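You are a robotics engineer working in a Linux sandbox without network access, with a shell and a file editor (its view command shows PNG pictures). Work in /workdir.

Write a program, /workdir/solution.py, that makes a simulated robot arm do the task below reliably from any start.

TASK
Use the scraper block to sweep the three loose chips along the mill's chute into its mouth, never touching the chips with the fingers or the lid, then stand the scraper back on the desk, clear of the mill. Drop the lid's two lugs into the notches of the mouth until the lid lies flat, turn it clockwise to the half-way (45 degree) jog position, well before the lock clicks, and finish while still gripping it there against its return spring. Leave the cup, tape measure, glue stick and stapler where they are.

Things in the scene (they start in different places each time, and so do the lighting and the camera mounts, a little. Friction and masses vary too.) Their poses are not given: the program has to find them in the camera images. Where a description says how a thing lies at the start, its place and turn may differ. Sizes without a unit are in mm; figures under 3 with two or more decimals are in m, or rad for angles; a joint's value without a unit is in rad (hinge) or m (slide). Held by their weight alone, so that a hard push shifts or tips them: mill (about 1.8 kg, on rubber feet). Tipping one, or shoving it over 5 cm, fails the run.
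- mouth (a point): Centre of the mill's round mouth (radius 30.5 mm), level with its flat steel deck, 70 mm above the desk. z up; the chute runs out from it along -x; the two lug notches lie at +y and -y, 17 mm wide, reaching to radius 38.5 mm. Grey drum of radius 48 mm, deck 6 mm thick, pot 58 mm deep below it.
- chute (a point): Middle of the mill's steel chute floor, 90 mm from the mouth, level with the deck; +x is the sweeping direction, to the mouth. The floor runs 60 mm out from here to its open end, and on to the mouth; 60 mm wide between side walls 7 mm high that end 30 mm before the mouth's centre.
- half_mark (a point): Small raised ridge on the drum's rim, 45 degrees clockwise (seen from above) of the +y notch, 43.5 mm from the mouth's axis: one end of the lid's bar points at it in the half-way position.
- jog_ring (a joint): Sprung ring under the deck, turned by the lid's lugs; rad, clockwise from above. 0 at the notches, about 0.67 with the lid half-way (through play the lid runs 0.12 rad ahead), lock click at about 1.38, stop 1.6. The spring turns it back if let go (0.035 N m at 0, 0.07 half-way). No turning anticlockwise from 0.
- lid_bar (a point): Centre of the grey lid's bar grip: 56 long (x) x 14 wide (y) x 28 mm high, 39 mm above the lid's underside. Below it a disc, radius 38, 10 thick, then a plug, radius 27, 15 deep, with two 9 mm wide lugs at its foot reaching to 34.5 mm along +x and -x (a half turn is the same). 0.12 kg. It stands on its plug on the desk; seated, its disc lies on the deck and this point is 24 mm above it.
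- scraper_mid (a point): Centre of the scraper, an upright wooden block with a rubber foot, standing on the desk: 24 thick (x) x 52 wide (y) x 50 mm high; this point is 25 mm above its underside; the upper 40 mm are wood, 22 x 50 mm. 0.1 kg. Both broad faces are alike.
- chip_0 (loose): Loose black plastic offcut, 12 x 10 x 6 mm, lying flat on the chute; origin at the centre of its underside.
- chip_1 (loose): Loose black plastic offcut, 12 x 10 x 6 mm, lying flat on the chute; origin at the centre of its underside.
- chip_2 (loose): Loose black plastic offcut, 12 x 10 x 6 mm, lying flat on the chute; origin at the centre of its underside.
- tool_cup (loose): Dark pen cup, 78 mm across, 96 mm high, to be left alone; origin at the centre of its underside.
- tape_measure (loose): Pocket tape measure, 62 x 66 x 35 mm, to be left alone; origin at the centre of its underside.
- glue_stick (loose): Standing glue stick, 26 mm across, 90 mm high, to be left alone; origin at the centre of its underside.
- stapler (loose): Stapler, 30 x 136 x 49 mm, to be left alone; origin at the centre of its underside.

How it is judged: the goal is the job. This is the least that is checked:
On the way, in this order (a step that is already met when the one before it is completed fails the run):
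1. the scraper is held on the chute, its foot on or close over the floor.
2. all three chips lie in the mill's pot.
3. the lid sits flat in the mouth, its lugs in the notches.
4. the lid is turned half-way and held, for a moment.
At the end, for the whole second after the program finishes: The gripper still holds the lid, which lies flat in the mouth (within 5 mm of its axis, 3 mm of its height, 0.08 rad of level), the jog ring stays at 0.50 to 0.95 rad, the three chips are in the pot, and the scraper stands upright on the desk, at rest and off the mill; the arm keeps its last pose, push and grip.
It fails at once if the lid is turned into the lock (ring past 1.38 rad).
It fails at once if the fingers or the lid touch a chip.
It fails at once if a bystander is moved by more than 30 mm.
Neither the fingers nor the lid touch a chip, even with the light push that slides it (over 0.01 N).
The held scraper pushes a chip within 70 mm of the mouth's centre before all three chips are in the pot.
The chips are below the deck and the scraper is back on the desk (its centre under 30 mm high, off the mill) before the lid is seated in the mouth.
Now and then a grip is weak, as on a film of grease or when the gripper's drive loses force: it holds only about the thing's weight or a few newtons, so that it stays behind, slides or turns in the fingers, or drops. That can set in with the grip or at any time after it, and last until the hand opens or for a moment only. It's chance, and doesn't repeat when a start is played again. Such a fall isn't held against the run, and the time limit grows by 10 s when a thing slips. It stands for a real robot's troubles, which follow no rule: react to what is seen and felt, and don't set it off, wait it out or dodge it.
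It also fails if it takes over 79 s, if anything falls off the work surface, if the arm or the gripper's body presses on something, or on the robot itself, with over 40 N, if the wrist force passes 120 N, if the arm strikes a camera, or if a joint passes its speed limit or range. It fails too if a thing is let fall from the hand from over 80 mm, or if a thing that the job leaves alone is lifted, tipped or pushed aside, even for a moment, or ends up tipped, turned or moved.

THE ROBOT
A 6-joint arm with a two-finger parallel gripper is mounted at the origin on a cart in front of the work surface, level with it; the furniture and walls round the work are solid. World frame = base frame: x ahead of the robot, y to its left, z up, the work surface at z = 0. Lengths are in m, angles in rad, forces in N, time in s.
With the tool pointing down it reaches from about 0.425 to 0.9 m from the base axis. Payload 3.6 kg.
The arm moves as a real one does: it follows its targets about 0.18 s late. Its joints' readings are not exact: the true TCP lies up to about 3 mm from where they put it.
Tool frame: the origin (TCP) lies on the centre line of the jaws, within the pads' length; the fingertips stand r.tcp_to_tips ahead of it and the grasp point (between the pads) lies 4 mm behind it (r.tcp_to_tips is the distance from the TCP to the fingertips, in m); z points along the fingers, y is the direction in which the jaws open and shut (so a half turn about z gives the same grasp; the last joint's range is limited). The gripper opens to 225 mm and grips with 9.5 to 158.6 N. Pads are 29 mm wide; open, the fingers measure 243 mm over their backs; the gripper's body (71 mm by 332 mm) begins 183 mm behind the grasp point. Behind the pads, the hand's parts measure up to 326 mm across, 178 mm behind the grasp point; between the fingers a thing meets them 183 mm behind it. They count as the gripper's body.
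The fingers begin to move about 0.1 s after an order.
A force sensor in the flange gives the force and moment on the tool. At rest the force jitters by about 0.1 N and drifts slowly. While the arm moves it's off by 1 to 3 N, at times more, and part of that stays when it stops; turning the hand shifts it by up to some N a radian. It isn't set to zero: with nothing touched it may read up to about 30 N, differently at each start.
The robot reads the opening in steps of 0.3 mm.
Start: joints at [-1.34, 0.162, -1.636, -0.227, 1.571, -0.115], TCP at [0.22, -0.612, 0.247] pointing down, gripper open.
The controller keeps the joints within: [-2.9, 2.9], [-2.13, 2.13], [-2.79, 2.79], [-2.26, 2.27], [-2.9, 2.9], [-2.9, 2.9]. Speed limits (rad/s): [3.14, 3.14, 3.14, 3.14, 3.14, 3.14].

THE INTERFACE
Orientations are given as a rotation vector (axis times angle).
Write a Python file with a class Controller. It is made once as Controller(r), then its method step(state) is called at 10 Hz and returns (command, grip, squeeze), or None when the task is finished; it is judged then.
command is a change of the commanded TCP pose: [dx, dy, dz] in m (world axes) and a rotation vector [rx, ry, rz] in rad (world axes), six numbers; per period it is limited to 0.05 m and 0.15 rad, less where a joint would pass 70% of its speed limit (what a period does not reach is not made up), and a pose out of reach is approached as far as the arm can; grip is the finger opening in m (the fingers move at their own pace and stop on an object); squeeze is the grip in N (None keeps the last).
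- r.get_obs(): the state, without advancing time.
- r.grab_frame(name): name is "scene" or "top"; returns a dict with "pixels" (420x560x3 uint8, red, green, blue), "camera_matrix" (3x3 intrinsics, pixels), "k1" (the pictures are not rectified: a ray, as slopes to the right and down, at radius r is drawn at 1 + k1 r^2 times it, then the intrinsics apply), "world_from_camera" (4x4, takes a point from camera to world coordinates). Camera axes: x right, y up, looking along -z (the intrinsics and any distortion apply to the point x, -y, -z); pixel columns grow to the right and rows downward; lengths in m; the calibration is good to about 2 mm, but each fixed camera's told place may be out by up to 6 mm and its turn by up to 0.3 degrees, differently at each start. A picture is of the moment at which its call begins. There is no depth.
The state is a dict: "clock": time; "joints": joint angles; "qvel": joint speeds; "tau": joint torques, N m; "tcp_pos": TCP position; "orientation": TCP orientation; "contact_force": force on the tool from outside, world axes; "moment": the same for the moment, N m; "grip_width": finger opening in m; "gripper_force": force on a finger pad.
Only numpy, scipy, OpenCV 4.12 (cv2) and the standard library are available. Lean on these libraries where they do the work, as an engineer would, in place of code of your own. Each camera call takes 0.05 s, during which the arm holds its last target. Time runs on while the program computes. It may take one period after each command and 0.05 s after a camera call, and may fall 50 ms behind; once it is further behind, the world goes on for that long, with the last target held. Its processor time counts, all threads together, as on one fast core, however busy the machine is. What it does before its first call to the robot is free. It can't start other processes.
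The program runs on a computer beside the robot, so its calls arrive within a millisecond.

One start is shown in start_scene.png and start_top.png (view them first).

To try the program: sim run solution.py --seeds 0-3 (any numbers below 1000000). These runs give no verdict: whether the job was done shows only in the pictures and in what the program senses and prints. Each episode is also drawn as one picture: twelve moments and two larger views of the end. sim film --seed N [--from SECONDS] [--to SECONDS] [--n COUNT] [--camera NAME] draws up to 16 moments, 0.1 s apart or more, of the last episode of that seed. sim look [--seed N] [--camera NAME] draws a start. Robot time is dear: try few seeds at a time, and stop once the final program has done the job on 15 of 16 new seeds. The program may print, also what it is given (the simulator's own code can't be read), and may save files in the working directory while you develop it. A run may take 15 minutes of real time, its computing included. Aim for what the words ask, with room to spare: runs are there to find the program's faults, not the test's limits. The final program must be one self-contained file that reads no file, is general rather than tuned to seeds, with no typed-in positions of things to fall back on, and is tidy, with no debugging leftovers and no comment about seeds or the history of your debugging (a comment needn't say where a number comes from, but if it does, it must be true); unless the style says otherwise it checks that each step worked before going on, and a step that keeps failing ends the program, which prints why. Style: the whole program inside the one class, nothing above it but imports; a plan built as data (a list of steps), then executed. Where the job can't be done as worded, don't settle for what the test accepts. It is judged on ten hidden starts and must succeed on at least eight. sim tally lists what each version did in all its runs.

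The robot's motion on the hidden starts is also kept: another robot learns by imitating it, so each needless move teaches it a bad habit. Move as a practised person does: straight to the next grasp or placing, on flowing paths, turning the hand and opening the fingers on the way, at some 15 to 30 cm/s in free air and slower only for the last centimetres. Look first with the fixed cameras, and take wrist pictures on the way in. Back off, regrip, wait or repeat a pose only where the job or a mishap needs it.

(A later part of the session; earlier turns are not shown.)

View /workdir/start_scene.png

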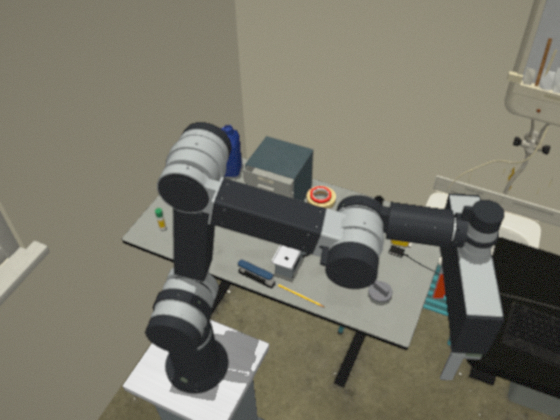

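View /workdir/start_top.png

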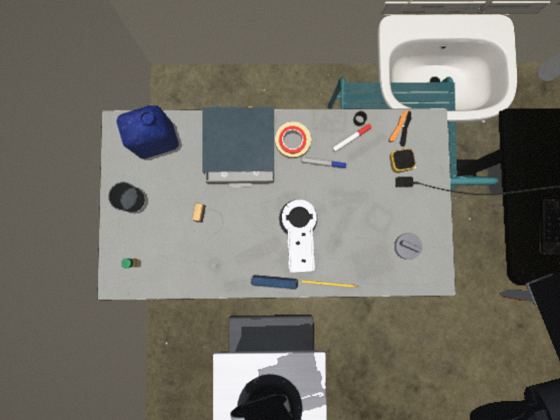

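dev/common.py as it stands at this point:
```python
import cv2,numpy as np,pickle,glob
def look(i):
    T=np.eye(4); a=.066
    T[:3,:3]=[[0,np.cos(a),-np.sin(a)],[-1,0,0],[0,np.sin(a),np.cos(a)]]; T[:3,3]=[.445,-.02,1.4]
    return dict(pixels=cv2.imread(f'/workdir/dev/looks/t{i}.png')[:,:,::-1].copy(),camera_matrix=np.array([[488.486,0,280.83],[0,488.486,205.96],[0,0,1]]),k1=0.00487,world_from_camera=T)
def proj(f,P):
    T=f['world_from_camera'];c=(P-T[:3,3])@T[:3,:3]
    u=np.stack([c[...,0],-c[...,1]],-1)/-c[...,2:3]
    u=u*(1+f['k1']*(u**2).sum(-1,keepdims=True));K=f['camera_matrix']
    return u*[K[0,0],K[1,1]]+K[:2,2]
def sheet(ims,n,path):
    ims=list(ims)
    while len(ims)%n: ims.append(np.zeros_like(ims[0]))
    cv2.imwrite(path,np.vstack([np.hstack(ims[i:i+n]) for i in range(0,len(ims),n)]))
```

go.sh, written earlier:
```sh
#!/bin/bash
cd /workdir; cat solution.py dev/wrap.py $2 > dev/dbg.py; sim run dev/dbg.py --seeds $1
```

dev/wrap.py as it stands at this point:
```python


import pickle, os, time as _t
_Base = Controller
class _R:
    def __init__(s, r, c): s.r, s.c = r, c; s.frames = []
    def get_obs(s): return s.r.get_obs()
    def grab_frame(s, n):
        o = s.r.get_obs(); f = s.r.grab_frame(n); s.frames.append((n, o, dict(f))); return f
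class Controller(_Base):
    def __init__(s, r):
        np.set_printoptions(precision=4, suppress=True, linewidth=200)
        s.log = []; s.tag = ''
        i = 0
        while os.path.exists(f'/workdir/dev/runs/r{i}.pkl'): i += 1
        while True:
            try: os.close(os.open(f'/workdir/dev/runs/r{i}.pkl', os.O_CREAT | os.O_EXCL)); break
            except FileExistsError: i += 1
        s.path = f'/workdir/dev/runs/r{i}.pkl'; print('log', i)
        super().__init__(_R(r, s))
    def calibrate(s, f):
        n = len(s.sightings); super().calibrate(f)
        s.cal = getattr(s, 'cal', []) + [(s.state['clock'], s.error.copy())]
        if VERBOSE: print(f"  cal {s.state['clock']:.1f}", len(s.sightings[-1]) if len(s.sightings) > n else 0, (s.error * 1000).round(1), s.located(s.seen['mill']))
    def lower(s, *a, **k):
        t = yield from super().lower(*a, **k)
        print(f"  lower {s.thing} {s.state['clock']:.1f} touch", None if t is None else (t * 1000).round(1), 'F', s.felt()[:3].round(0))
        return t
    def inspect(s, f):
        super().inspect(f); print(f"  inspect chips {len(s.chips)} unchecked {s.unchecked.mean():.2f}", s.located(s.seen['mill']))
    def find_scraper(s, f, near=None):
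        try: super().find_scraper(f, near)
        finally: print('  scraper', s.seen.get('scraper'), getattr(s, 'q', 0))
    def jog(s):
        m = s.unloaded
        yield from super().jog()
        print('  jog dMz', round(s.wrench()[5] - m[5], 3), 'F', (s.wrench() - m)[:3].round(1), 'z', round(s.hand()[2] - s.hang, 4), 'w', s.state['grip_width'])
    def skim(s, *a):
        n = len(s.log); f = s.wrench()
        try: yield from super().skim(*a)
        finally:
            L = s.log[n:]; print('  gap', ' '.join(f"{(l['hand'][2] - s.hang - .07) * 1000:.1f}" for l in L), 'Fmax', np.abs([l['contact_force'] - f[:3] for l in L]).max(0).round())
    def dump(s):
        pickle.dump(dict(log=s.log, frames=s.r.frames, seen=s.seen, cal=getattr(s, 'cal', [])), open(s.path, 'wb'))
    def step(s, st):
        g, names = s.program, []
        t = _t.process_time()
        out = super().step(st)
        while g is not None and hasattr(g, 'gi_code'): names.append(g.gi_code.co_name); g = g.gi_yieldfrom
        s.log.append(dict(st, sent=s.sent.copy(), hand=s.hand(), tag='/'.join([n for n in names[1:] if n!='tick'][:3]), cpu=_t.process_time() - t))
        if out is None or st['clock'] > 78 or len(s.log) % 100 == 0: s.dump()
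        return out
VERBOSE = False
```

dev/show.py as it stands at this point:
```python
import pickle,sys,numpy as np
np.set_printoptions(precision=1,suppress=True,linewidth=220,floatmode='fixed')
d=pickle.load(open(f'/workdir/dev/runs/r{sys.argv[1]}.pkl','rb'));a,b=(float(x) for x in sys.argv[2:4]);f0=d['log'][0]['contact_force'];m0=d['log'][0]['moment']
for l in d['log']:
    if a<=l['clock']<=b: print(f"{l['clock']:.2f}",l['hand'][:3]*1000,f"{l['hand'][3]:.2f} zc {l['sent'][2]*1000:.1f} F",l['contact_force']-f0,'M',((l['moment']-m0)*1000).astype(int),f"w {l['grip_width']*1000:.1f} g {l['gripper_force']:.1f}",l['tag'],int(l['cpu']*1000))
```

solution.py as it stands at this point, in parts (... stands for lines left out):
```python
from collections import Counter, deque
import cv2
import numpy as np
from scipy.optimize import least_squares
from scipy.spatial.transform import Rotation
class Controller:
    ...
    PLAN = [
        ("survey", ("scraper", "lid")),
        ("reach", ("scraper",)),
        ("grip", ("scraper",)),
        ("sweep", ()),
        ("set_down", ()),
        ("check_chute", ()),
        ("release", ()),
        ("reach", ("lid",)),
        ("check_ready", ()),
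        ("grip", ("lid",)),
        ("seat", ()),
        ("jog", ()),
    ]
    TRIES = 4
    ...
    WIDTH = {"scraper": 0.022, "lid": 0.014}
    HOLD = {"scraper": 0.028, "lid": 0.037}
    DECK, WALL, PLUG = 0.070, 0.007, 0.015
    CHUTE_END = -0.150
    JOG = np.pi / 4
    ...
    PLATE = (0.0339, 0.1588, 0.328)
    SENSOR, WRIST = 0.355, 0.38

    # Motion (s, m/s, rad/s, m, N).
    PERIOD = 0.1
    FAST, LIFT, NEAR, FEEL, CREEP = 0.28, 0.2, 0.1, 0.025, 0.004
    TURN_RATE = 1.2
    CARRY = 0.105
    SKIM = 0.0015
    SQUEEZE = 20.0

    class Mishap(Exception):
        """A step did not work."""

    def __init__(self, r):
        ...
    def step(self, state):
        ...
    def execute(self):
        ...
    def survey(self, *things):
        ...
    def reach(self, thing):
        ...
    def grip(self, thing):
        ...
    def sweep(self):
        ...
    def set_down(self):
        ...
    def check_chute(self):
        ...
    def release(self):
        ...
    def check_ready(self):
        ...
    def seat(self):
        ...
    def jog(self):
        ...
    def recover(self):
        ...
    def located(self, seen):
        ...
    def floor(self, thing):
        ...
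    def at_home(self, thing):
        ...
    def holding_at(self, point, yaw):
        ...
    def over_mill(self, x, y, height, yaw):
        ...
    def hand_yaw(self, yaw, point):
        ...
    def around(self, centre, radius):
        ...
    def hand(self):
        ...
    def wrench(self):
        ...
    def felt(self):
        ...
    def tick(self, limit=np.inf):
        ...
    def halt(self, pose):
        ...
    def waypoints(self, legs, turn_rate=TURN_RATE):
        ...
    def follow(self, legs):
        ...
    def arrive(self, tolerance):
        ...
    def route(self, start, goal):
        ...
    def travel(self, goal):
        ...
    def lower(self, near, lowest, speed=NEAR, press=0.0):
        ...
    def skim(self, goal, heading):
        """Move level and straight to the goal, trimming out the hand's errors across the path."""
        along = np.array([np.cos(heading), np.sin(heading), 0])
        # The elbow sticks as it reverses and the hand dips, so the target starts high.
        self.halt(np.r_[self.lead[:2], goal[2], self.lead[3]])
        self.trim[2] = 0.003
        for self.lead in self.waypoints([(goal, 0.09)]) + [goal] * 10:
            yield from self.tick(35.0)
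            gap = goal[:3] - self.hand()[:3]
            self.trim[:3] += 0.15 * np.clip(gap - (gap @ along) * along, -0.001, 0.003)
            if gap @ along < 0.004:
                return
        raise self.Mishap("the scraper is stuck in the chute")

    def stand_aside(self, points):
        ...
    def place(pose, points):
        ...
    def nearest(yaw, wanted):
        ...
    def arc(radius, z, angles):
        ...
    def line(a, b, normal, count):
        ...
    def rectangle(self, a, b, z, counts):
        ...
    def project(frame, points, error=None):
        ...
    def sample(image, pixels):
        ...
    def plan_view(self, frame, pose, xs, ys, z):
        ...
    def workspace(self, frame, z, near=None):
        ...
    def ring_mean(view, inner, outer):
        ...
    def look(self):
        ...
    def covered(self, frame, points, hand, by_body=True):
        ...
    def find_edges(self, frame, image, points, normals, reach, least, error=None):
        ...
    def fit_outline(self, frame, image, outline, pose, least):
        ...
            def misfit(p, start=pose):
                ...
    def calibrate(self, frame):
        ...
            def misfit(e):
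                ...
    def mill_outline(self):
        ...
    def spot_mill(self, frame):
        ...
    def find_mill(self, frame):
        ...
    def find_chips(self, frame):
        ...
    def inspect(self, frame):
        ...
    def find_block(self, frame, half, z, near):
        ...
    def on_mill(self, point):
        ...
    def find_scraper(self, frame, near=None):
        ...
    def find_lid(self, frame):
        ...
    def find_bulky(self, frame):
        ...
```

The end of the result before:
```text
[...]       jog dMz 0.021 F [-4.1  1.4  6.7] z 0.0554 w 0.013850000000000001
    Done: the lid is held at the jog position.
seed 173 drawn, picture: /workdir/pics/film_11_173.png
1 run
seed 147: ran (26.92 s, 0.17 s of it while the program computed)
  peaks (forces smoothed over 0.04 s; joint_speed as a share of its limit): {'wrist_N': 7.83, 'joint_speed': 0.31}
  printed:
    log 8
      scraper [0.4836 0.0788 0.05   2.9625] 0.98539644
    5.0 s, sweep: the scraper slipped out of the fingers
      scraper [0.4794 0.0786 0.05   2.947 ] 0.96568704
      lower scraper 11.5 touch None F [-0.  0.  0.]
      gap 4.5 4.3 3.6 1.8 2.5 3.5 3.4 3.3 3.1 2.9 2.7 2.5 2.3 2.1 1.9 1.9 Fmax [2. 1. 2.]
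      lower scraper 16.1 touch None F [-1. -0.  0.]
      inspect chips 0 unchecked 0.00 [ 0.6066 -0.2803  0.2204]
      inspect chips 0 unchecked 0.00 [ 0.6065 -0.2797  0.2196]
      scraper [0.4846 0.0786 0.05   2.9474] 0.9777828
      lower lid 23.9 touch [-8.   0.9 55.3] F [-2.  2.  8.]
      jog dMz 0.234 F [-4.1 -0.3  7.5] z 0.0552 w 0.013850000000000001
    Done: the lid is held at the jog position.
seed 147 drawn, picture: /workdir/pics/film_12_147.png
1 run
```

```bash
cd /workdir; python3 dev/show.py 8 3.9 8.4; echo; python3 dev/show.py 5 18 21; sim film --seed 147 --from 4 --to 9 --n 12 --camera top
```

View /workdir/pics/film_9_164.png

```text
3.97 [489.2  77.7  34.3] -1.75 zc 28.0 F [-0.1  0.1  0.5] M [-37  41  84] w 50.1 g 0.0 reach/arrive 0
4.07 [488.5  77.8  31.3] -1.75 zc 28.0 F [-0.5 -1.0 -0.1] M [-41  49  65] w 50.1 g 0.0 grip 0
4.17 [488.0  78.0  29.9] -1.75 zc 28.0 F [-0.3 -1.0  0.2] M [-38  39  77] w 50.1 g 0.0 grip 25
4.32 [487.6  78.1  29.0] -1.75 zc 28.0 F [-0.7 -1.1  1.1] M [-58 149  65] w 35.5 g 0.0 grip 0
4.42 [487.5  78.1  28.8] -1.75 zc 28.0 F [-2.7 -0.1  1.9] M [171 536  58] w 22.2 g 0.8 grip 0
4.52 [487.4  78.1  28.7] -1.75 zc 33.0 F [-1.4 -1.3  5.1] M [-125  323   82] w 21.9 g 19.9 sweep/travel/follow 0
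4.62 [487.4  78.1  28.7] -1.75 zc 43.1 F [-0.2 -0.6  0.0] M [ -19 -151   91] w 21.9 g 14.7 sweep/travel/follow 0
4.72 [485.5  78.1  28.8] -1.75 zc 58.2 F [ 0.2 -1.1 -1.3] M [ -53 -264   90] w 21.9 g 6.6 sweep/travel/follow 0
4.82 [482.2  78.1  33.5] -1.75 zc 78.4 F [-0.2 -0.0 -3.1] M [-35 -20  75] w 21.9 g 6.6 sweep/travel/follow 0
4.92 [482.7  78.1  45.2] -1.75 zc 98.5 F [-1.7 -0.5 -1.2] M [ 9 61 72] w 21.9 g 6.6 sweep/travel/follow 0
5.02 [483.2  78.1  61.4] -1.75 zc 66.5 F [-1.2 -0.8  0.9] M [-30   6  74] w 12.5 g 0.0 recover/stand_aside/travel 15
5.12 [484.5  78.1  77.3] -1.75 zc 76.8 F [ 0.1 -1.2  8.4] M [-23 -87  73] w 1.4 g 0.0 recover/stand_aside/travel 0
5.22 [485.2  78.1  77.5] -1.75 zc 92.2 F [ 0.7  0.0 -0.8] M [  93 -115   60] w 10.0 g 0.0 recover/stand_aside/travel 0
5.32 [485.0  78.1  77.3] -1.75 zc 112.8 F [ 1.8 -0.9 -2.4] M [ -76 -368   80] w 22.7 g 0.0 recover/stand_aside/travel 0
5.42 [480.2  78.0  81.6] -1.75 zc 129.8 F [-1.8 -1.2 -5.1] M [-13 143  77] w 36.0 g 0.0 recover/stand_aside/travel 0
5.52 [479.8  78.1  96.0] -1.75 zc 141.7 F [ 0.9 -1.2 -1.3] M [-66 -50  82] w 42.9 g 0.0 recover/stand_aside/travel 0
5.62 [479.4  80.4 112.9] -1.74 zc 148.4 F [-1.7 -2.1 -0.6] M [-172  -91   31] w 43.8 g 0.0 recover/stand_aside/travel 0
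5.72 [476.7  86.8 127.3] -1.71 zc 150.0 F [ 1.5 -2.5  1.3] M [-220 -115   52] w 44.0 g 0.0 recover/stand_aside/travel 0
5.82 [471.3  98.3 137.3] -1.65 zc 150.0 F [ 1.6 -4.7 -0.5] M [-241  -93   49] w 44.0 g 0.0 recover/stand_aside/travel 0
5.92 [463.5 114.9 142.6] -1.55 zc 150.0 F [ 0.9 -3.6  1.3] M [-161   51   42] w 44.0 g 0.0 recover/stand_aside/arrive 0
6.02 [455.8 134.7 146.4] -1.45 zc 150.0 F [-0.1 -1.0  1.4] M [18 13 46] w 44.0 g 0.0 recover/stand_aside/arrive 0
6.12 [449.3 153.3 149.4] -1.35 zc 150.0 F [0.2 1.6 0.2] M [123  88  20] w 44.0 g 0.0 recover/stand_aside/arrive 0
6.22 [443.3 167.8 150.7] -1.27 zc 150.0 F [-0.8  1.6 -0.3] M [168 103  14] w 44.0 g 0.0 recover/stand_aside/arrive 0
6.32 [438.5 176.9 150.6] -1.21 zc 148.3 F [0.6 1.2 1.4] M [187  97  13] w 44.0 g 0.0 reach/travel/follow 78
6.47 [435.0 181.3 150.3] -1.18 zc 144.8 F [-0.2  1.1  0.9] M [145  67   0] w 44.0 g 0.0 reach/travel/follow 0
6.57 [434.0 180.1 149.1] -1.19 zc 139.5 F [-0.6  2.1  1.1] M [259  80  25] w 48.8 g 0.0 reach/travel/follow 0
6.67 [436.2 173.1 147.5] -1.23 zc 132.5 F [-0.9  1.8  0.5] M [174 160   0] w 49.9 g 0.0 reach/travel/follow 0
6.77 [443.0 161.2 144.7] -1.30 zc 125.5 F [-1.7  3.0  0.2] M [166 106  11] w 49.9 g 0.0 reach/travel/follow 0
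6.87 [451.3 144.3 139.2] -1.39 zc 115.6 F [-0.3  0.1 -0.7] M [74 69 36] w 49.9 g 0.0 reach/follow 26
7.02 [463.4 119.3 130.4] -1.53 zc 102.8 F [-0.4 -0.7 -1.4] M [-40  42  38] w 50.1 g 0.0 reach/follow 0
7.12 [470.3 105.5 123.3] -1.61 zc 87.0 F [-0.5 -1.0  1.8] M [-99  14  43] w 50.1 g 0.0 reach/follow 0
7.22 [476.2  93.6 112.8] -1.68 zc 69.9 F [ 0.7 -2.0  1.6] M [-178  -40   50] w 50.1 g 0.0 reach/follow 0
7.32 [480.3  85.5  99.2] -1.72 zc 55.2 F [ 0.3 -0.8  0.9] M [-201  -61   58] w 50.1 g 0.0 reach/follow 0
7.42 [482.2  81.7  83.6] -1.75 zc 42.8 F [ 0.8 -2.0  0.1] M [-135    1   54] w 50.1 g 0.0 reach/follow 0
7.52 [482.8  80.3  68.2] -1.75 zc 35.0 F [-1.6  0.5  0.7] M [-78  11  57] w 50.1 g 0.0 reach/arrive 0
7.62 [482.9  79.8  54.7] -1.76 zc 30.3 F [-0.1  0.3 -1.0] M [-41  14  69] w 50.1 g 0.0 reach/arrive 0
7.72 [482.8  79.7  44.3] -1.76 zc 28.0 F [-1.2 -0.3 -1.0] M [-47  27  70] w 50.1 g 0.0 reach/arrive 0
7.82 [482.8  79.6  37.3] -1.76 zc 28.0 F [-0.3 -1.1 -0.4] M [-29  58  65] w 50.1 g 0.0 reach/arrive 0
7.92 [483.1  79.3  32.8] -1.76 zc 28.0 F [ 0.2 -0.6 -0.8] M [-58   8  57] w 50.1 g 0.0 reach/arrive 0
8.02 [483.2  78.8  30.5] -1.76 zc 28.0 F [-0.4 -0.7 -0.2] M [-50  21  70] w 50.1 g 0.0 grip 0
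8.12 [483.3  78.5  29.4] -1.76 zc 28.0 F [-0.5 -1.0  0.5] M [-27  22  54] w 50.1 g 0.0 grip 24
8.27 [483.3  78.3  28.8] -1.76 zc 28.0 F [-1.0 -1.2  1.0] M [-40 129  62] w 35.5 g 0.0 grip 0
8.37 [483.3  78.2  28.6] -1.76 zc 28.0 F [-2.4  0.9  2.4] M [264 645  72] w 22.2 g 0.9 grip 0

18.08 [514.0 -14.9  95.6] -1.36 zc 92.3 F [ 0.1  0.1 -0.8] M [  4  -6 -22] w 13.9 g 20.0 seat/lower/lower 0
18.18 [513.9 -14.9  94.2] -1.36 zc 91.9 F [-0.3  0.0 -0.9] M [ 19 -17  -8] w 13.9 g 20.0 seat/lower/lower 0
18.28 [514.0 -14.9  93.3] -1.36 zc 91.5 F [-0.2 -0.2 -0.5] M [ -5 -13 -26] w 13.9 g 20.0 seat/lower/lower 0
18.38 [514.1 -14.9  92.9] -1.36 zc 93.4 F [-1.2  0.1  4.1] M [198 536  -7] w 13.9 g 20.0 seat/lower/lower 0
18.48 [514.4 -15.0  92.9] -1.36 zc 93.4 F [-1.8  0.6  5.3] M [266 647   0] w 13.9 g 20.0 jog/jog 0
18.58 [514.4 -15.0  92.9] -1.36 zc 93.4 F [-1.7  0.2  5.4] M [270 647   0] w 13.9 g 20.0 jog/jog 0
18.68 [514.4 -15.0  92.9] -1.36 zc 93.4 F [-1.0 -1.3  5.6] M [-92 391  52] w 13.9 g 20.0 jog/jog 0
18.78 [514.4 -15.0  92.9] -1.39 zc 93.4 F [-1.0 -1.6  5.5] M [-161  374   51] w 13.9 g 20.0 jog/jog 0
18.88 [514.3 -15.0  92.8] -1.44 zc 93.5 F [-1.8 -1.8 10.0] M [-214  787   94] w 13.9 g 20.0 jog/jog 0
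18.98 [514.2 -15.0  92.8] -1.50 zc 93.5 F [-2.0 -2.5 10.3] M [-215  959   88] w 13.9 g 20.0 jog/jog 0
19.08 [514.3 -15.0  92.8] -1.58 zc 93.5 F [-2.6 -2.2 11.5] M [-199  965   83] w 13.9 g 20.0 jog/jog 0
19.18 [514.3 -15.0  92.8] -1.65 zc 93.5 F [-2.5 -1.8 10.3] M [-130  996   45] w 13.9 g 20.0 jog/jog 0
19.28 [514.3 -15.0  92.8] -1.73 zc 93.6 F [-2.5 -0.9 10.4] M [ -58 1030   57] w 13.9 g 20.0 jog/jog 0
19.38 [514.3 -15.0  92.8] -1.81 zc 93.6 F [-3.4 -1.5 10.9] M [ -10 1019   34] w 13.9 g 20.0 jog/jog 1
19.48 [514.3 -15.0  92.8] -1.89 zc 93.7 F [-4.0 -1.0 11.0] M [  42 1021    4] w 13.9 g 20.0 jog/jog 0
19.58 [514.3 -15.0  92.8] -1.96 zc 93.7 F [-2.6 -0.8 12.0] M [107 848 -35] w 13.9 g 20.0 jog/jog 0
19.68 [514.2 -15.0  92.8] -2.03 zc 93.8 F [-3.8 -1.0 16.0] M [167 861  -7] w 13.9 g 20.0 jog/jog 0
19.78 [514.2 -15.0  92.8] -2.08 zc 94.0 F [-3.3 -1.0 15.6] M [206 841 -11] w 13.9 g 20.0 jog/jog 0
19.88 [514.2 -15.0  92.8] -2.12 zc 94.1 F [-3.5 -1.1 15.5] M [238 824 -39] w 13.9 g 20.0 jog/jog 0
19.98 [514.2 -14.9  92.8] -2.13 zc 94.3 F [-2.7 -1.3 19.3] M [233 356 -20] w 13.9 g 20.0 jog/jog 0
20.08 [514.2 -15.0  92.8] -2.14 zc 94.6 F [-1.6 -1.3 21.6] M [258 196  15] w 13.9 g 20.0 jog/jog 0
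20.18 [514.1 -14.9  92.8] -2.14 zc 94.6 F [-0.2 -1.0 23.8] M [ 218 -278   -5] w 13.9 g 20.0  0
picture: /workdir/pics/part_0_147.png
```

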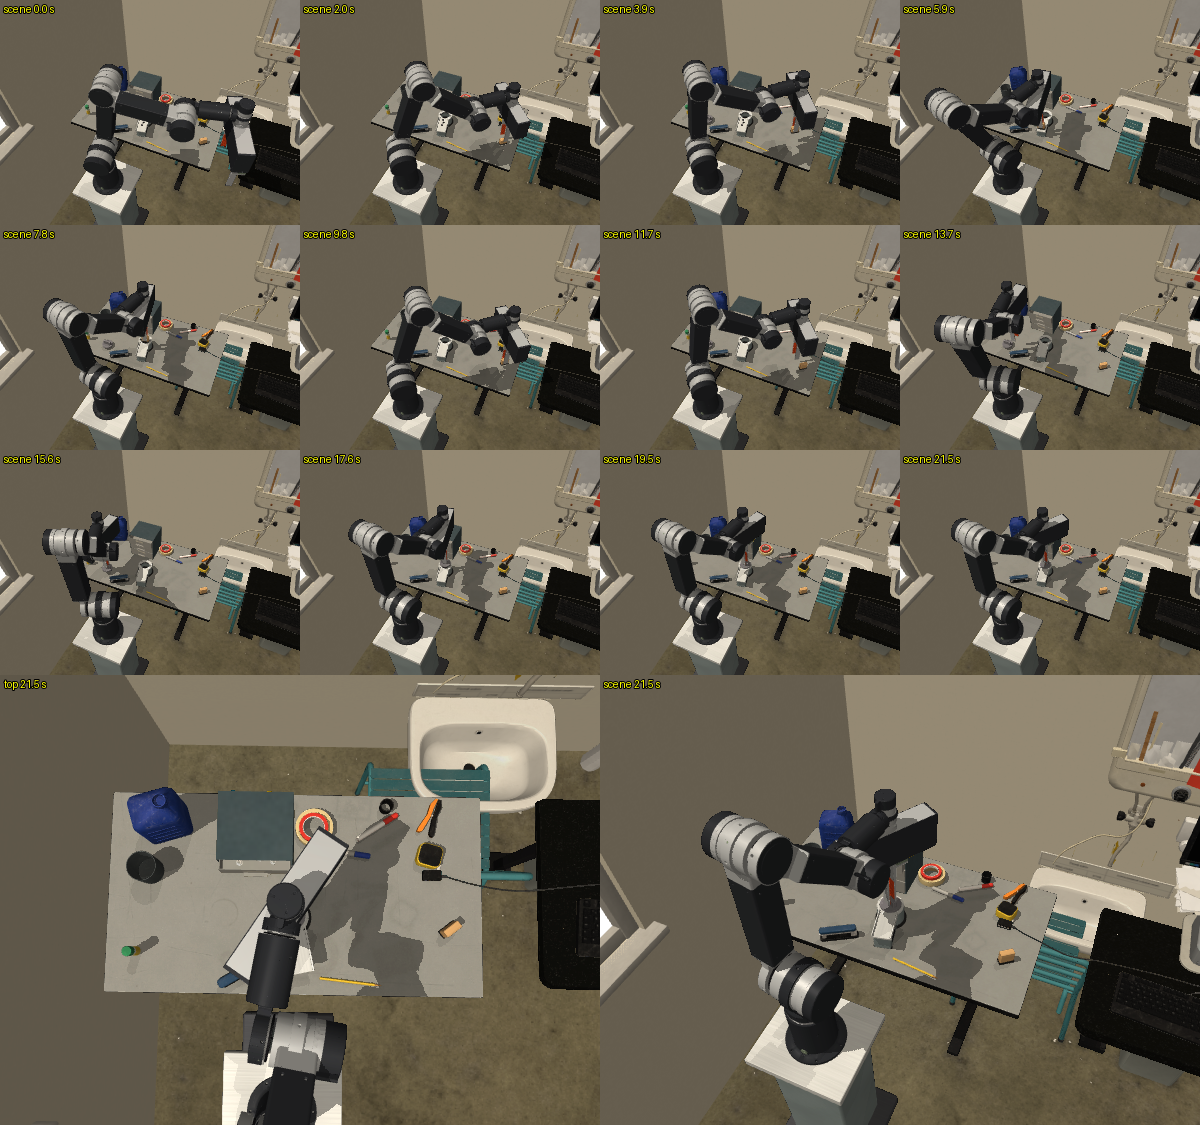

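```bash
cd /workdir; python3 - <<'E'
s=open('solution.py').read()
def rep(a,b):
    global s
    assert s.count(a)==1,a
    s=s.replace(a,b)
rep("SKIM = 0.0015","SKIM = 0.001")
rep('''        # The elbow sticks as it reverses and the hand dips, so the target starts high.
''','')
rep('''        self.trim[2] = 0.003
        for self.lead in self.waypoints([(goal, 0.09)]) + [goal] * 10:
''','''        for period, self.lead in enumerate(self.waypoints([(goal, 0.09)]) + [goal] * 10):
            if period < 5:      # the elbow sticks as it reverses and the hand dips, so the target starts high
                self.trim[2] = (0.003, 0.003, 0.003, 0.001, 0)[period]
''')
rep("0.15 * np.clip(gap - (gap @ along) * along, -0.001, 0.003)","0.2 * (gap - (gap @ along) * along)")
open('solution.py','w').write(s)
s=open('dev/wrap.py').read()
s=s.replace("        g, names = s.program, []\n","""        g, names = s.program, []
        odd = s.held and (st['gripper_force'] < 16 or abs(st['grip_width'] - s.WIDTH[s.thing]) > .0006)
        if odd != getattr(s, 'odd', False): print(f"  ODD {odd} {st['clock']:.1f} g {st['gripper_force']:.1f} w {st['grip_width']*1000:.1f}", s.log[-1]['tag'])
        s.odd = odd
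""")
open('dev/wrap.py','w').write(s)
E
dev/go.sh 200-211 | grep -v -e '^  printed' -e drawn -e 'scraper.*None' | sed 's/peaks.*: {/{/'
```

```text
seed 200: ran (19.68 s, 0.18 s of it while the program computed)
  {'wrist_N': 7.26, 'joint_speed': 0.34}
    log 9
      scraper [ 0.4672 -0.3278  0.05    2.652 ] 0.97339356
      gap 5.0 4.4 3.3 1.1 1.4 1.6 1.3 1.1 1.2 1.7 2.3 2.6 2.0 1.4 1.1 0.9 Fmax [2. 1. 2.]
      inspect chips 0 unchecked 0.00 [ 0.5734 -0.1894  0.2803]
      inspect chips 0 unchecked 0.00 [ 0.573  -0.1888  0.2812]
      scraper [ 0.4689 -0.329   0.05    2.6437] 0.97733283
      lower lid 16.7 touch [-29.3  -3.   54.8] F [-1.  1.  8.]
      jog dMz 0.266 F [-2.1  0.1  8. ] z 0.0548 w 0.013850000000000001
    Done: the lid is held at the jog position.
seed 201: ran (20.77 s, 0.17 s of it while the program computed)
  {'wrist_N': 6.36, 'joint_speed': 0.33}
    log 12
      scraper [ 0.4502 -0.4201  0.05    2.7411] 0.96977764
      gap 4.5 4.1 3.0 0.7 1.5 1.8 1.4 1.2 1.2 1.2 1.3 1.4 1.7 2.0 2.2 2.3 Fmax [7. 2. 6.]
      inspect chips 0 unchecked 0.00 [ 0.5431 -0.175   0.1446]
      inspect chips 0 unchecked 0.00 [ 0.5429 -0.1746  0.145 ]
      scraper [ 0.4511 -0.4206  0.05    2.7398] 0.9759297
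      lower lid 17.8 touch [-27.5  37.5  55. ] F [-1. -0.  6.]
      jog dMz 0.088 F [-0.7 -0.8  6.9] z 0.055 w 0.013850000000000001
    Done: the lid is held at the jog position.
seed 202: ran (23.72 s, 0.22 s of it while the program computed)
  {'wrist_N': 7.03, 'joint_speed': 0.25}
    log 10
      scraper [0.4497 0.2728 0.05   0.4679] 0.96864516
      gap 4.9 4.3 3.0 0.6 1.5 1.9 1.5 1.2 1.2 1.2 1.3 1.6 2.1 2.6 2.2 1.5 Fmax [1. 1. 2.]
      inspect chips 0 unchecked 0.00 [ 0.5576 -0.1688 -0.0677]
      inspect chips 0 unchecked 0.00 [ 0.5573 -0.1684 -0.0672]
      scraper [0.4502 0.2732 0.05   0.4628] 0.97278994
      lower lid 20.7 touch [-10.6  -6.5  55.1] F [-1.  1.  7.]
      jog dMz 0.258 F [-0.6 -0.3  7.9] z 0.0551 w 0.013850000000000001
    Done: the lid is held at the jog position.
seed 203: ran (21.49 s, 0.19 s of it while the program computed)
  {'wrist_N': 6.62, 'joint_speed': 0.27}
    log 11
      scraper [0.4293 0.1172 0.05   2.8936] 0.9741621
      gap 4.5 4.2 2.8 0.9 1.7 1.8 1.4 1.2 1.3 1.9 2.7 2.3 1.6 1.2 0.9 0.9 Fmax [1. 1. 2.]
      inspect chips 0 unchecked 0.00 [ 0.5904 -0.1951 -0.2954]
      inspect chips 0 unchecked 0.00 [ 0.5899 -0.1954 -0.2967]
      scraper [0.4302 0.117  0.05   2.8847] 0.9720803
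      lower lid 18.5 touch [-10.7  -6.6  55.1] F [-1.  1.  7.]
      jog dMz -0.199 F [-1.   3.   7.3] z 0.0551 w 0.013850000000000001
    Done: the lid is held at the jog position.
seed 204: ran (21.84 s, 0.14 s of it while the program computed)
  {'wrist_N': 11.65, 'joint_speed': 0.45}
    log 13
      scraper [ 0.5429 -0.4182  0.05    0.8537] 0.95735955
      gap 4.5 4.1 3.0 0.8 1.0 1.1 1.0 1.1 1.2 1.4 1.5 1.5 1.4 1.4 1.3 1.3 1.3 1.4 Fmax [16.  2. 18.]
      inspect chips 0 unchecked 0.00 [ 0.5196 -0.1739 -0.1618]
      inspect chips 0 unchecked 0.00 [ 0.5199 -0.1735 -0.1636]
      scraper [ 0.5432 -0.4181  0.05    0.8414] 0.9528836
      lower lid 18.8 touch [-11.2  17.1  55. ] F [-1.  1.  7.]
      jog dMz 0.092 F [-2.3  1.5  6.5] z 0.055 w 0.013850000000000001
    Done: the lid is held at the jog position.
seed 205: ran (19.62 s, 0.12 s of it while the program computed)
  {'wrist_N': 9.9, 'joint_speed': 0.43}
    log 14
      scraper [ 0.3476 -0.3132  0.05    0.6867] 0.967809
      gap 4.9 4.4 3.2 1.1 1.9 1.8 1.0 0.9 1.5 2.4 2.6 1.9 1.4 1.1 0.9 0.9 Fmax [1. 1. 1.]
      inspect chips 0 unchecked 0.72 [ 0.558  -0.3034  0.0742]
      inspect chips 0 unchecked 0.00 [ 0.5582 -0.3032  0.0745]
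      scraper [ 0.3483 -0.3136  0.05    0.6765] 0.95832926
      lower lid 16.6 touch [ 8.9 18.6 55. ] F [-2.  1.  7.]
      jog dMz 0.237 F [-3.1  0.1 10.5] z 0.055 w 0.013850000000000001
    Done: the lid is held at the jog position.
seed 206: ran (21.77 s, 0.17 s of it while the program computed)
  {'wrist_N': 8.76, 'joint_speed': 0.3}
    log 15
      scraper [ 0.5466 -0.387   0.05    1.5938] 0.94719046
      gap 5.0 4.4 2.9 0.8 1.6 1.7 1.4 1.2 1.4 2.0 2.7 2.2 1.5 1.2 0.9 0.8 Fmax [2. 1. 1.]
      inspect chips 0 unchecked 0.00 [ 0.6121 -0.1213 -0.1133]
      inspect chips 0 unchecked 0.00 [ 0.6121 -0.1205 -0.1042]
      scraper [ 0.5475 -0.3878  0.05    1.5729] 0.9573219
      lower lid 18.8 touch [-20.8 -17.6  55.1] F [-1.  0.  7.]
      jog dMz -0.23 F [-1.  -0.2  9.9] z 0.0551 w 0.013850000000000001
    Done: the lid is held at the jog position.
seed 207: ran (21.37 s, 0.57 s of it while the program computed)
  {'wrist_N': 8.47, 'joint_speed': 0.25}
    log 16
      scraper [ 0.5364 -0.4476  0.05   -0.0918] 0.9589593
      gap 4.5 4.2 3.2 0.9 1.4 1.6 1.2 1.1 1.1 1.3 1.3 1.5 1.6 1.9 2.2 2.3 1.6 Fmax [1. 2. 1.]
      inspect chips 0 unchecked 0.00 [ 0.546  -0.1769  0.2726]
      inspect chips 0 unchecked 0.00 [ 0.5466 -0.1768  0.2739]
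      scraper [ 0.5371 -0.4479  0.05   -0.0968] 0.96686506
      lower lid 18.4 touch [-22.6  -3.3  55.1] F [-1.  0.  7.]
      jog dMz 0.037 F [-3.4 -1.9  9.4] z 0.0552 w 0.013850000000000001
    Done: the lid is held at the jog position.
seed 208: ran (32.82 s, 0.12 s of it while the program computed)
  {'wrist_N': 8.15, 'joint_speed': 0.37}
    log 17
      scraper [0.4149 0.1833 0.05   0.7314] 0.9880585
      gap 5.0 4.4 3.1 0.7 1.5 1.9 1.4 1.2 1.1 1.2 1.6 2.0 2.5 2.3 1.6 1.1 0.9 0.8 Fmax [1. 1. 2.]
      inspect chips 0 unchecked 0.00 [ 0.5807 -0.1866 -0.1165]
      inspect chips 0 unchecked 0.00 [ 0.5806 -0.1862 -0.1156]
      scraper [0.4149 0.1835 0.05   0.7143] 0.9845888
      ODD True 17.2 g 14.8 w 13.9 seat/travel/follow
    17.6 s, seat: the lid slipped out of the fingers
      ODD False 17.7 g 0.0 w 0.6 recover/stand_aside/travel
      inspect chips 0 unchecked 0.00 [ 0.5804 -0.1862 -0.1158]
      scraper [0.4148 0.1836 0.05   0.7182] 0.9841929
      ODD True 21.9 g 15.5 w 13.9 seat/travel/follow
    22.3 s, seat: the lid slipped out of the fingers
      ODD False 22.4 g 0.0 w 0.6 recover/stand_aside/travel
      inspect chips 0 unchecked 0.00 [ 0.5804 -0.1862 -0.1166]
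      scraper [0.415  0.1835 0.05   0.727 ] 0.98306197
      lower lid 29.8 touch [-8.3 15.4 55.6] F [-1.  1.  7.]
      jog dMz 0.08 F [-1.4 -0.2  7.4] z 0.0555 w 0.013850000000000001
    Done: the lid is held at the jog position.
seed 209: ran (20.41 s, 0.21 s of it while the program computed)
  {'wrist_N': 7.72, 'joint_speed': 0.52}
    log 18
      scraper [0.4674 0.0836 0.05   2.2833] 0.97668153
      ODD True 4.8 g 12.7 w 21.9 sweep/travel/follow
      gap 4.8 4.3 3.0 0.6 1.3 1.8 1.4 1.2 1.2 1.2 1.3 1.3 1.3 1.4 1.7 1.9 2.1 Fmax [2. 1. 2.]
      inspect chips 0 unchecked 0.04 [ 0.5594 -0.0898 -0.294 ]
      ODD False 10.7 g 12.7 w 21.9 release
      inspect chips 0 unchecked 0.00 [ 0.5592 -0.0898 -0.2941]
      scraper [0.4686 0.0823 0.05   2.2722] 0.9726734
      lower lid 17.4 touch [ -7.1 -29.3  55.3] F [-1.  0.  6.]
      jog dMz 0.155 F [-1.5 -1.2  8.5] z 0.0553 w 0.013850000000000001
    Done: the lid is held at the jog position.
seed 210: ran (23.88 s, 0.18 s of it while the program computed)
  {'wrist_N': 10.77, 'joint_speed': 0.35}
    log 20
      scraper [0.4905 0.2203 0.05   0.4907] 0.98370695
      gap 4.4 4.1 3.0 1.2 2.1 1.9 0.9 0.9 1.5 2.4 2.7 2.0 1.5 1.1 0.9 0.9 Fmax [2. 1. 2.]
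      inspect chips 0 unchecked 0.00 [ 0.6228 -0.1183  0.2184]
      inspect chips 0 unchecked 0.00 [ 0.6225 -0.1178  0.2184]
      scraper [0.4911 0.2202 0.05   0.488 ] 0.9839554
      lower lid 20.9 touch [-19.7  16.6  55.5] F [-1.  0.  6.]
      jog dMz 0.131 F [-1.9  2.3 11.8] z 0.0554 w 0.013850000000000001
    Done: the lid is held at the jog position.
seed 211: ran (32.03 s, 0.08 s of it while the program computed)
  {'wrist_N': 51.43, 'joint_speed': 0.4}
    log 19
      scraper [ 0.4032 -0.3564  0.05    2.4919] 0.96685165
      gap 4.9 4.3 3.1 2.5 2.1 1.3 0.4 -0.0 -0.0 0.1 0.1 0.1 0.1 0.1 0.1 0.6 1.5 1.9 Fmax [27. 12. 45.]
      inspect chips 235 unchecked 0.00 [ 0.621  -0.3032 -0.2495]
    8.9 s, check_chute: a chip is still on the mill
      scraper [ 0.4046 -0.3572  0.05    2.4726] 0.9595277
      gap 4.6 4.2 2.8 1.7 3.2 2.7 1.9 1.3 1.1 1.0 Fmax [2. 1. 1.]
      inspect chips 0 unchecked 0.00 [ 0.621  -0.3038 -0.2499]
      inspect chips 0 unchecked 0.00 [ 0.6209 -0.3023 -0.2471]
      scraper [ 0.4047 -0.3578  0.05    2.486 ] 0.9588365
      lower lid 29.0 touch [-12.   16.9  54.9] F [-1.  1.  8.]
      jog dMz 0.222 F [-3.3  0.9  6.1] z 0.0548 w 0.013850000000000001
    Done: the lid is held at the jog position.
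12 run
```

```bash
cd /workdir; python3 dev/show.py 19 2.3 7.5; python3 dev/show.py 17 16.9 17.8; cd dev; cat > fr.py <<'E'
from common import *
import sys
d=pickle.load(open(f'runs/r{sys.argv[1]}.pkl','rb'));m=d['seen']['mill'] if len(sys.argv)<3 else np.array([float(sys.argv[2]),float(sys.argv[3]),.03]);o=[]
for n,s,f in d['frames']:
    u,v=proj(f,m[:3]-[.04,0,0]).astype(int);im=cv2.resize(np.pad(f['pixels'],((60,60),(60,60),(0,0)))[v:v+120,u:u+120,::-1],None,fx=3,fy=3,interpolation=2)
    cv2.putText(im,f"{s['clock']:.1f}",(5,20),0,.7,(0,0,255),2);o.append(im)
sheet(o,5,'a.png')
E
python3 fr.py 19; cd ..; sim film --seed 211 --from 4 --to 7 --n 12
```

View /workdir/dev/a.png

```text
2.38 [ 405.5 -356.9   34.0] -2.22 zc 28.0 F [-0.5 -1.9 -0.4] M [-136  -68  176] w 50.1 g 0.0 reach/arrive 0
2.48 [ 405.2 -356.1   31.1] -2.22 zc 28.0 F [-0.4 -1.3  0.2] M [-112  -59  171] w 50.1 g 0.0 grip 0
2.58 [ 405.0 -355.6   29.8] -2.22 zc 28.0 F [-0.7 -0.9  0.7] M [-129  -74  174] w 50.1 g 0.0 grip 25
2.73 [ 404.9 -355.2   29.0] -2.22 zc 28.0 F [-0.6 -0.5  1.5] M [-70 -26 172] w 35.5 g 0.0 grip 0
2.83 [ 404.8 -355.0   28.8] -2.22 zc 28.0 F [-1.2  0.9  2.8] M [383 295 166] w 22.2 g 0.8 grip 0
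2.93 [ 404.8 -355.0   28.7] -2.22 zc 33.0 F [-0.8 -1.0  4.1] M [-101   58  164] w 21.9 g 20.0 sweep/travel/follow 0
3.03 [ 404.8 -355.0   28.7] -2.22 zc 43.1 F [-0.9 -1.2  4.4] M [-66  89 164] w 21.9 g 20.0 sweep/travel/follow 0
3.13 [ 403.8 -353.8   28.8] -2.22 zc 58.2 F [ 0.0 -2.6 -0.7] M [-326 -179  193] w 21.9 g 20.0 sweep/travel/follow 0
3.23 [ 401.3 -350.9   33.0] -2.22 zc 78.3 F [-1.6 -0.5 -3.4] M [-83  -4 190] w 21.9 g 20.0 sweep/travel/follow 0
3.33 [ 401.7 -351.4   44.9] -2.22 zc 98.4 F [-0.7 -0.9 -2.3] M [-163 -104  174] w 21.9 g 19.8 sweep/travel/follow 0
3.43 [ 402.1 -351.8   61.2] -2.22 zc 114.7 F [ 0.3 -1.8 -0.5] M [-177 -114  169] w 21.9 g 20.0 sweep/travel/follow 0
3.53 [ 402.5 -352.0   79.7] -2.22 zc 126.1 F [-0.2 -2.0  0.2] M [-300  -82  180] w 21.9 g 20.0 sweep/travel/follow 0
3.63 [ 403.7 -349.2   97.4] -2.21 zc 132.4 F [-1.2 -4.0 -0.1] M [-388  -57  168] w 21.9 g 20.0 sweep/travel/follow 0
3.73 [ 406.2 -341.3  111.6] -2.18 zc 133.7 F [-2.0 -4.3  1.3] M [-444  -23  171] w 21.9 g 20.0 sweep/travel/follow 0
3.83 [ 410.4 -327.2  121.4] -2.13 zc 131.3 F [-2.6  0.1 -1.9] M [-223  173  156] w 21.9 g 20.0 sweep/lower/lower 0
3.93 [ 419.1 -310.3  129.9] -2.05 zc 126.6 F [ 0.0 -3.6  3.7] M [-278 -200  153] w 21.9 g 20.0 sweep/lower/lower 0
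4.03 [ 425.8 -290.5  131.7] -1.97 zc 120.5 F [-1.4 -2.2  2.3] M [ -18 -202  152] w 21.9 g 20.0 sweep/lower/lower 0
4.13 [ 428.4 -271.9  127.3] -1.91 zc 113.8 F [-0.3  0.4 -0.5] M [236 -72 146] w 21.9 g 20.0 sweep/lower/lower 0
4.23 [ 431.0 -260.6  122.7] -1.86 zc 108.9 F [-0.5  0.8 -0.9] M [ 188 -171  129] w 21.9 g 20.0 sweep/lower/lower 0
4.33 [ 433.3 -256.5  120.0] -1.84 zc 105.8 F [-0.1 -0.5  1.2] M [ 42 -97 129] w 21.9 g 20.0 sweep/lower/lower 0
4.43 [ 433.9 -254.9  115.3] -1.83 zc 104.0 F [ 0.7 -0.2 -0.8] M [-26 -62 134] w 21.9 g 20.0 sweep/lower/lower 0
4.53 [ 433.7 -254.2  110.5] -1.83 zc 102.8 F [-0.0 -1.1 -1.1] M [-45 -50 125] w 21.9 g 20.0 sweep/lower/lower 0
4.63 [ 433.6 -253.9  107.1] -1.83 zc 102.2 F [ 0.0 -1.0 -0.7] M [-63 -35 132] w 21.9 g 20.0 sweep/lower/lower 0
4.73 [ 433.6 -253.7  104.9] -1.82 zc 102.2 F [-0.3 -0.6 -0.2] M [-91 -46 115] w 21.9 g 20.0 sweep/lower/lower 0
4.83 [ 433.5 -253.7  103.6] -1.82 zc 102.7 F [-0.2 -0.5 -0.2] M [-83 -47 123] w 21.9 g 20.0 sweep/skim/skim 0
4.93 [ 433.6 -253.6  103.0] -1.82 zc 102.7 F [-0.2 -1.1  0.1] M [-108  -39  114] w 21.9 g 20.0 sweep/skim/skim 0
5.03 [ 433.6 -253.0  101.8] -1.82 zc 102.7 F [-2.4 -2.1 14.3] M [-695  907   73] w 21.9 g 20.0 sweep/skim/skim 0
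5.13 [ 435.0 -253.5  101.2] -1.82 zc 100.7 F [-27.4  11.5  42.0] M [4165 9607   51] w 22.4 g 20.5 sweep/skim/skim 0
5.23 [ 438.8 -255.4  100.8] -1.82 zc 99.7 F [-25.3   6.3  38.0] M [2308 8989   42] w 22.4 g 20.5 sweep/skim/skim 0
5.33 [ 445.3 -257.5  100.0] -1.82 zc 99.6 F [-25.2   5.0  42.3] M [2203 9303  116] w 22.2 g 20.2 sweep/skim/skim 0
5.43 [ 453.4 -259.7   99.1] -1.82 zc 99.8 F [-26.8   5.1  43.4] M [2235 9327  100] w 22.2 g 20.1 sweep/skim/skim 0
5.53 [ 461.7 -261.8   98.7] -1.82 zc 100.0 F [-27.7   6.5  44.9] M [2419 9965   48] w 22.2 g 20.2 sweep/skim/skim 0
5.63 [ 470.6 -264.0   98.7] -1.82 zc 100.1 F [-22.2   5.0  35.8] M [1977 8245   63] w 21.9 g 20.1 sweep/skim/skim 0
5.73 [ 479.8 -266.3   98.8] -1.82 zc 100.3 F [-9.3  1.1 17.3] M [ 873 3656   95] w 21.9 g 19.9 sweep/skim/skim 0
5.83 [ 488.9 -268.5   98.8] -1.82 zc 100.4 F [-6.7  0.8  9.7] M [ 430 2152  105] w 21.9 g 20.0 sweep/skim/skim 0
5.93 [ 497.4 -270.5   98.8] -1.81 zc 100.5 F [-5.5  0.5  8.3] M [ 404 1897  106] w 21.9 g 20.0 sweep/skim/skim 0
6.03 [ 505.9 -272.6   98.8] -1.81 zc 100.6 F [-5.6  0.5  6.6] M [ 325 1537  118] w 21.9 g 20.0 sweep/skim/skim 0
6.13 [ 514.4 -274.6   98.8] -1.81 zc 100.7 F [-3.2  0.0  5.1] M [ 236 1191   98] w 21.9 g 20.0 sweep/skim/skim 0
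6.23 [ 523.1 -276.5   98.8] -1.82 zc 100.7 F [-1.5 -1.7 -0.7] M [-87  66 128] w 21.9 g 20.0 sweep/skim/skim 0
6.33 [ 532.4 -278.1   99.3] -1.82 zc 100.7 F [ 0.6 -1.1  0.0] M [ -77 -100  114] w 21.9 g 19.9 sweep/skim/skim 0
6.43 [ 540.5 -280.3  100.2] -1.82 zc 100.5 F [ 0.4 -1.6 -0.2] M [-107 -145  124] w 21.9 g 19.9 sweep/skim/skim 0
6.53 [ 546.4 -282.0  100.6] -1.82 zc 100.3 F [-0.6 -1.1  0.0] M [-117 -127   97] w 21.9 g 19.9 sweep/skim/skim 0
6.63 [ 550.2 -283.1  100.8] -1.82 zc 104.7 F [ 0.7 -0.3 -0.2] M [-101 -150  102] w 21.9 g 19.9 set_down/travel/follow 27
6.78 [ 552.1 -283.8  101.0] -1.82 zc 113.0 F [-0.5 -0.2 -1.1] M [-66   5 118] w 21.9 g 19.9 set_down/travel/follow 0
6.88 [ 551.9 -283.6  101.5] -1.82 zc 121.4 F [ 0.1 -0.8 -0.7] M [-113  -98  110] w 21.9 g 19.9 set_down/travel/follow 0
6.98 [ 550.6 -282.7  104.9] -1.82 zc 129.7 F [ 0.2 -2.2 -3.0] M [-134 -137  121] w 21.9 g 19.9 set_down/travel/follow 0
7.08 [ 547.5 -284.0  113.6] -1.83 zc 133.4 F [ 2.8  1.2 -0.2] M [  97 -341  135] w 21.9 g 19.9 set_down/travel/follow 0
7.18 [ 540.0 -290.7  124.8] -1.86 zc 133.4 F [ 1.3  2.6 -1.4] M [ 176 -149  128] w 21.9 g 19.9 set_down/travel/follow 0
7.28 [ 526.8 -300.7  134.1] -1.90 zc 133.3 F [2.2 0.2 2.3] M [ -53 -354  141] w 21.9 g 19.9 set_down/travel/follow 0
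7.38 [ 505.8 -310.7  136.2] -1.96 zc 133.3 F [ 0.1 -0.8 -1.3] M [ -62 -137  147] w 21.9 g 19.9 set_down/travel/follow 0
7.48 [ 482.6 -321.4  136.6] -2.02 zc 129.2 F [-1.0 -2.6 -1.8] M [-107 -108  161] w 21.9 g 19.9 set_down/lower/lower 0
16.92 [ 535.1 -471.2   37.8] 0.44 zc 37.0 F [2.7 2.5 0.7] M [-119  -18 -197] w 27.4 g 0.0 grip 0
17.02 [ 535.1 -471.2   37.7] 0.44 zc 37.0 F [2.3 0.0 2.0] M [-501   17 -120] w 14.1 g 5.9 grip 0
17.12 [ 535.0 -471.2   37.7] 0.44 zc 41.9 F [2.3 2.3 2.9] M [  42  134 -212] w 13.9 g 20.0 seat/travel/follow 0
17.22 [ 535.0 -471.2   37.7] 0.44 zc 51.6 F [1.9 2.7 2.3] M [ 134  152 -202] w 13.9 g 14.8 seat/travel/follow 0
17.32 [ 534.7 -470.8   37.5] 0.44 zc 66.2 F [3.3 0.7 0.5] M [-321  -90 -199] w 13.9 g 3.7 seat/travel/follow 0
17.42 [ 531.8 -467.6   39.9] 0.44 zc 85.7 F [ 1.0  2.2 -3.5] M [ -30  151 -195] w 13.9 g 3.5 seat/travel/follow 0
17.52 [ 532.4 -468.3   52.7] 0.44 zc 105.2 F [ 2.2  2.4 -2.4] M [ -14   34 -214] w 13.9 g 3.5 seat/travel/follow 0
17.62 [ 533.2 -469.2   69.6] 0.44 zc 74.6 F [ 3.5  3.2 -1.9] M [ -70    2 -220] w 3.3 g 0.0 recover/stand_aside/travel 14
17.72 [ 534.1 -470.2   85.8] 0.44 zc 84.4 F [2.5 1.7 7.2] M [ -75    3 -193] w 0.6 g 0.0 recover/stand_aside/travel 0
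picture: /workdir/pics/part_1_211.png
```

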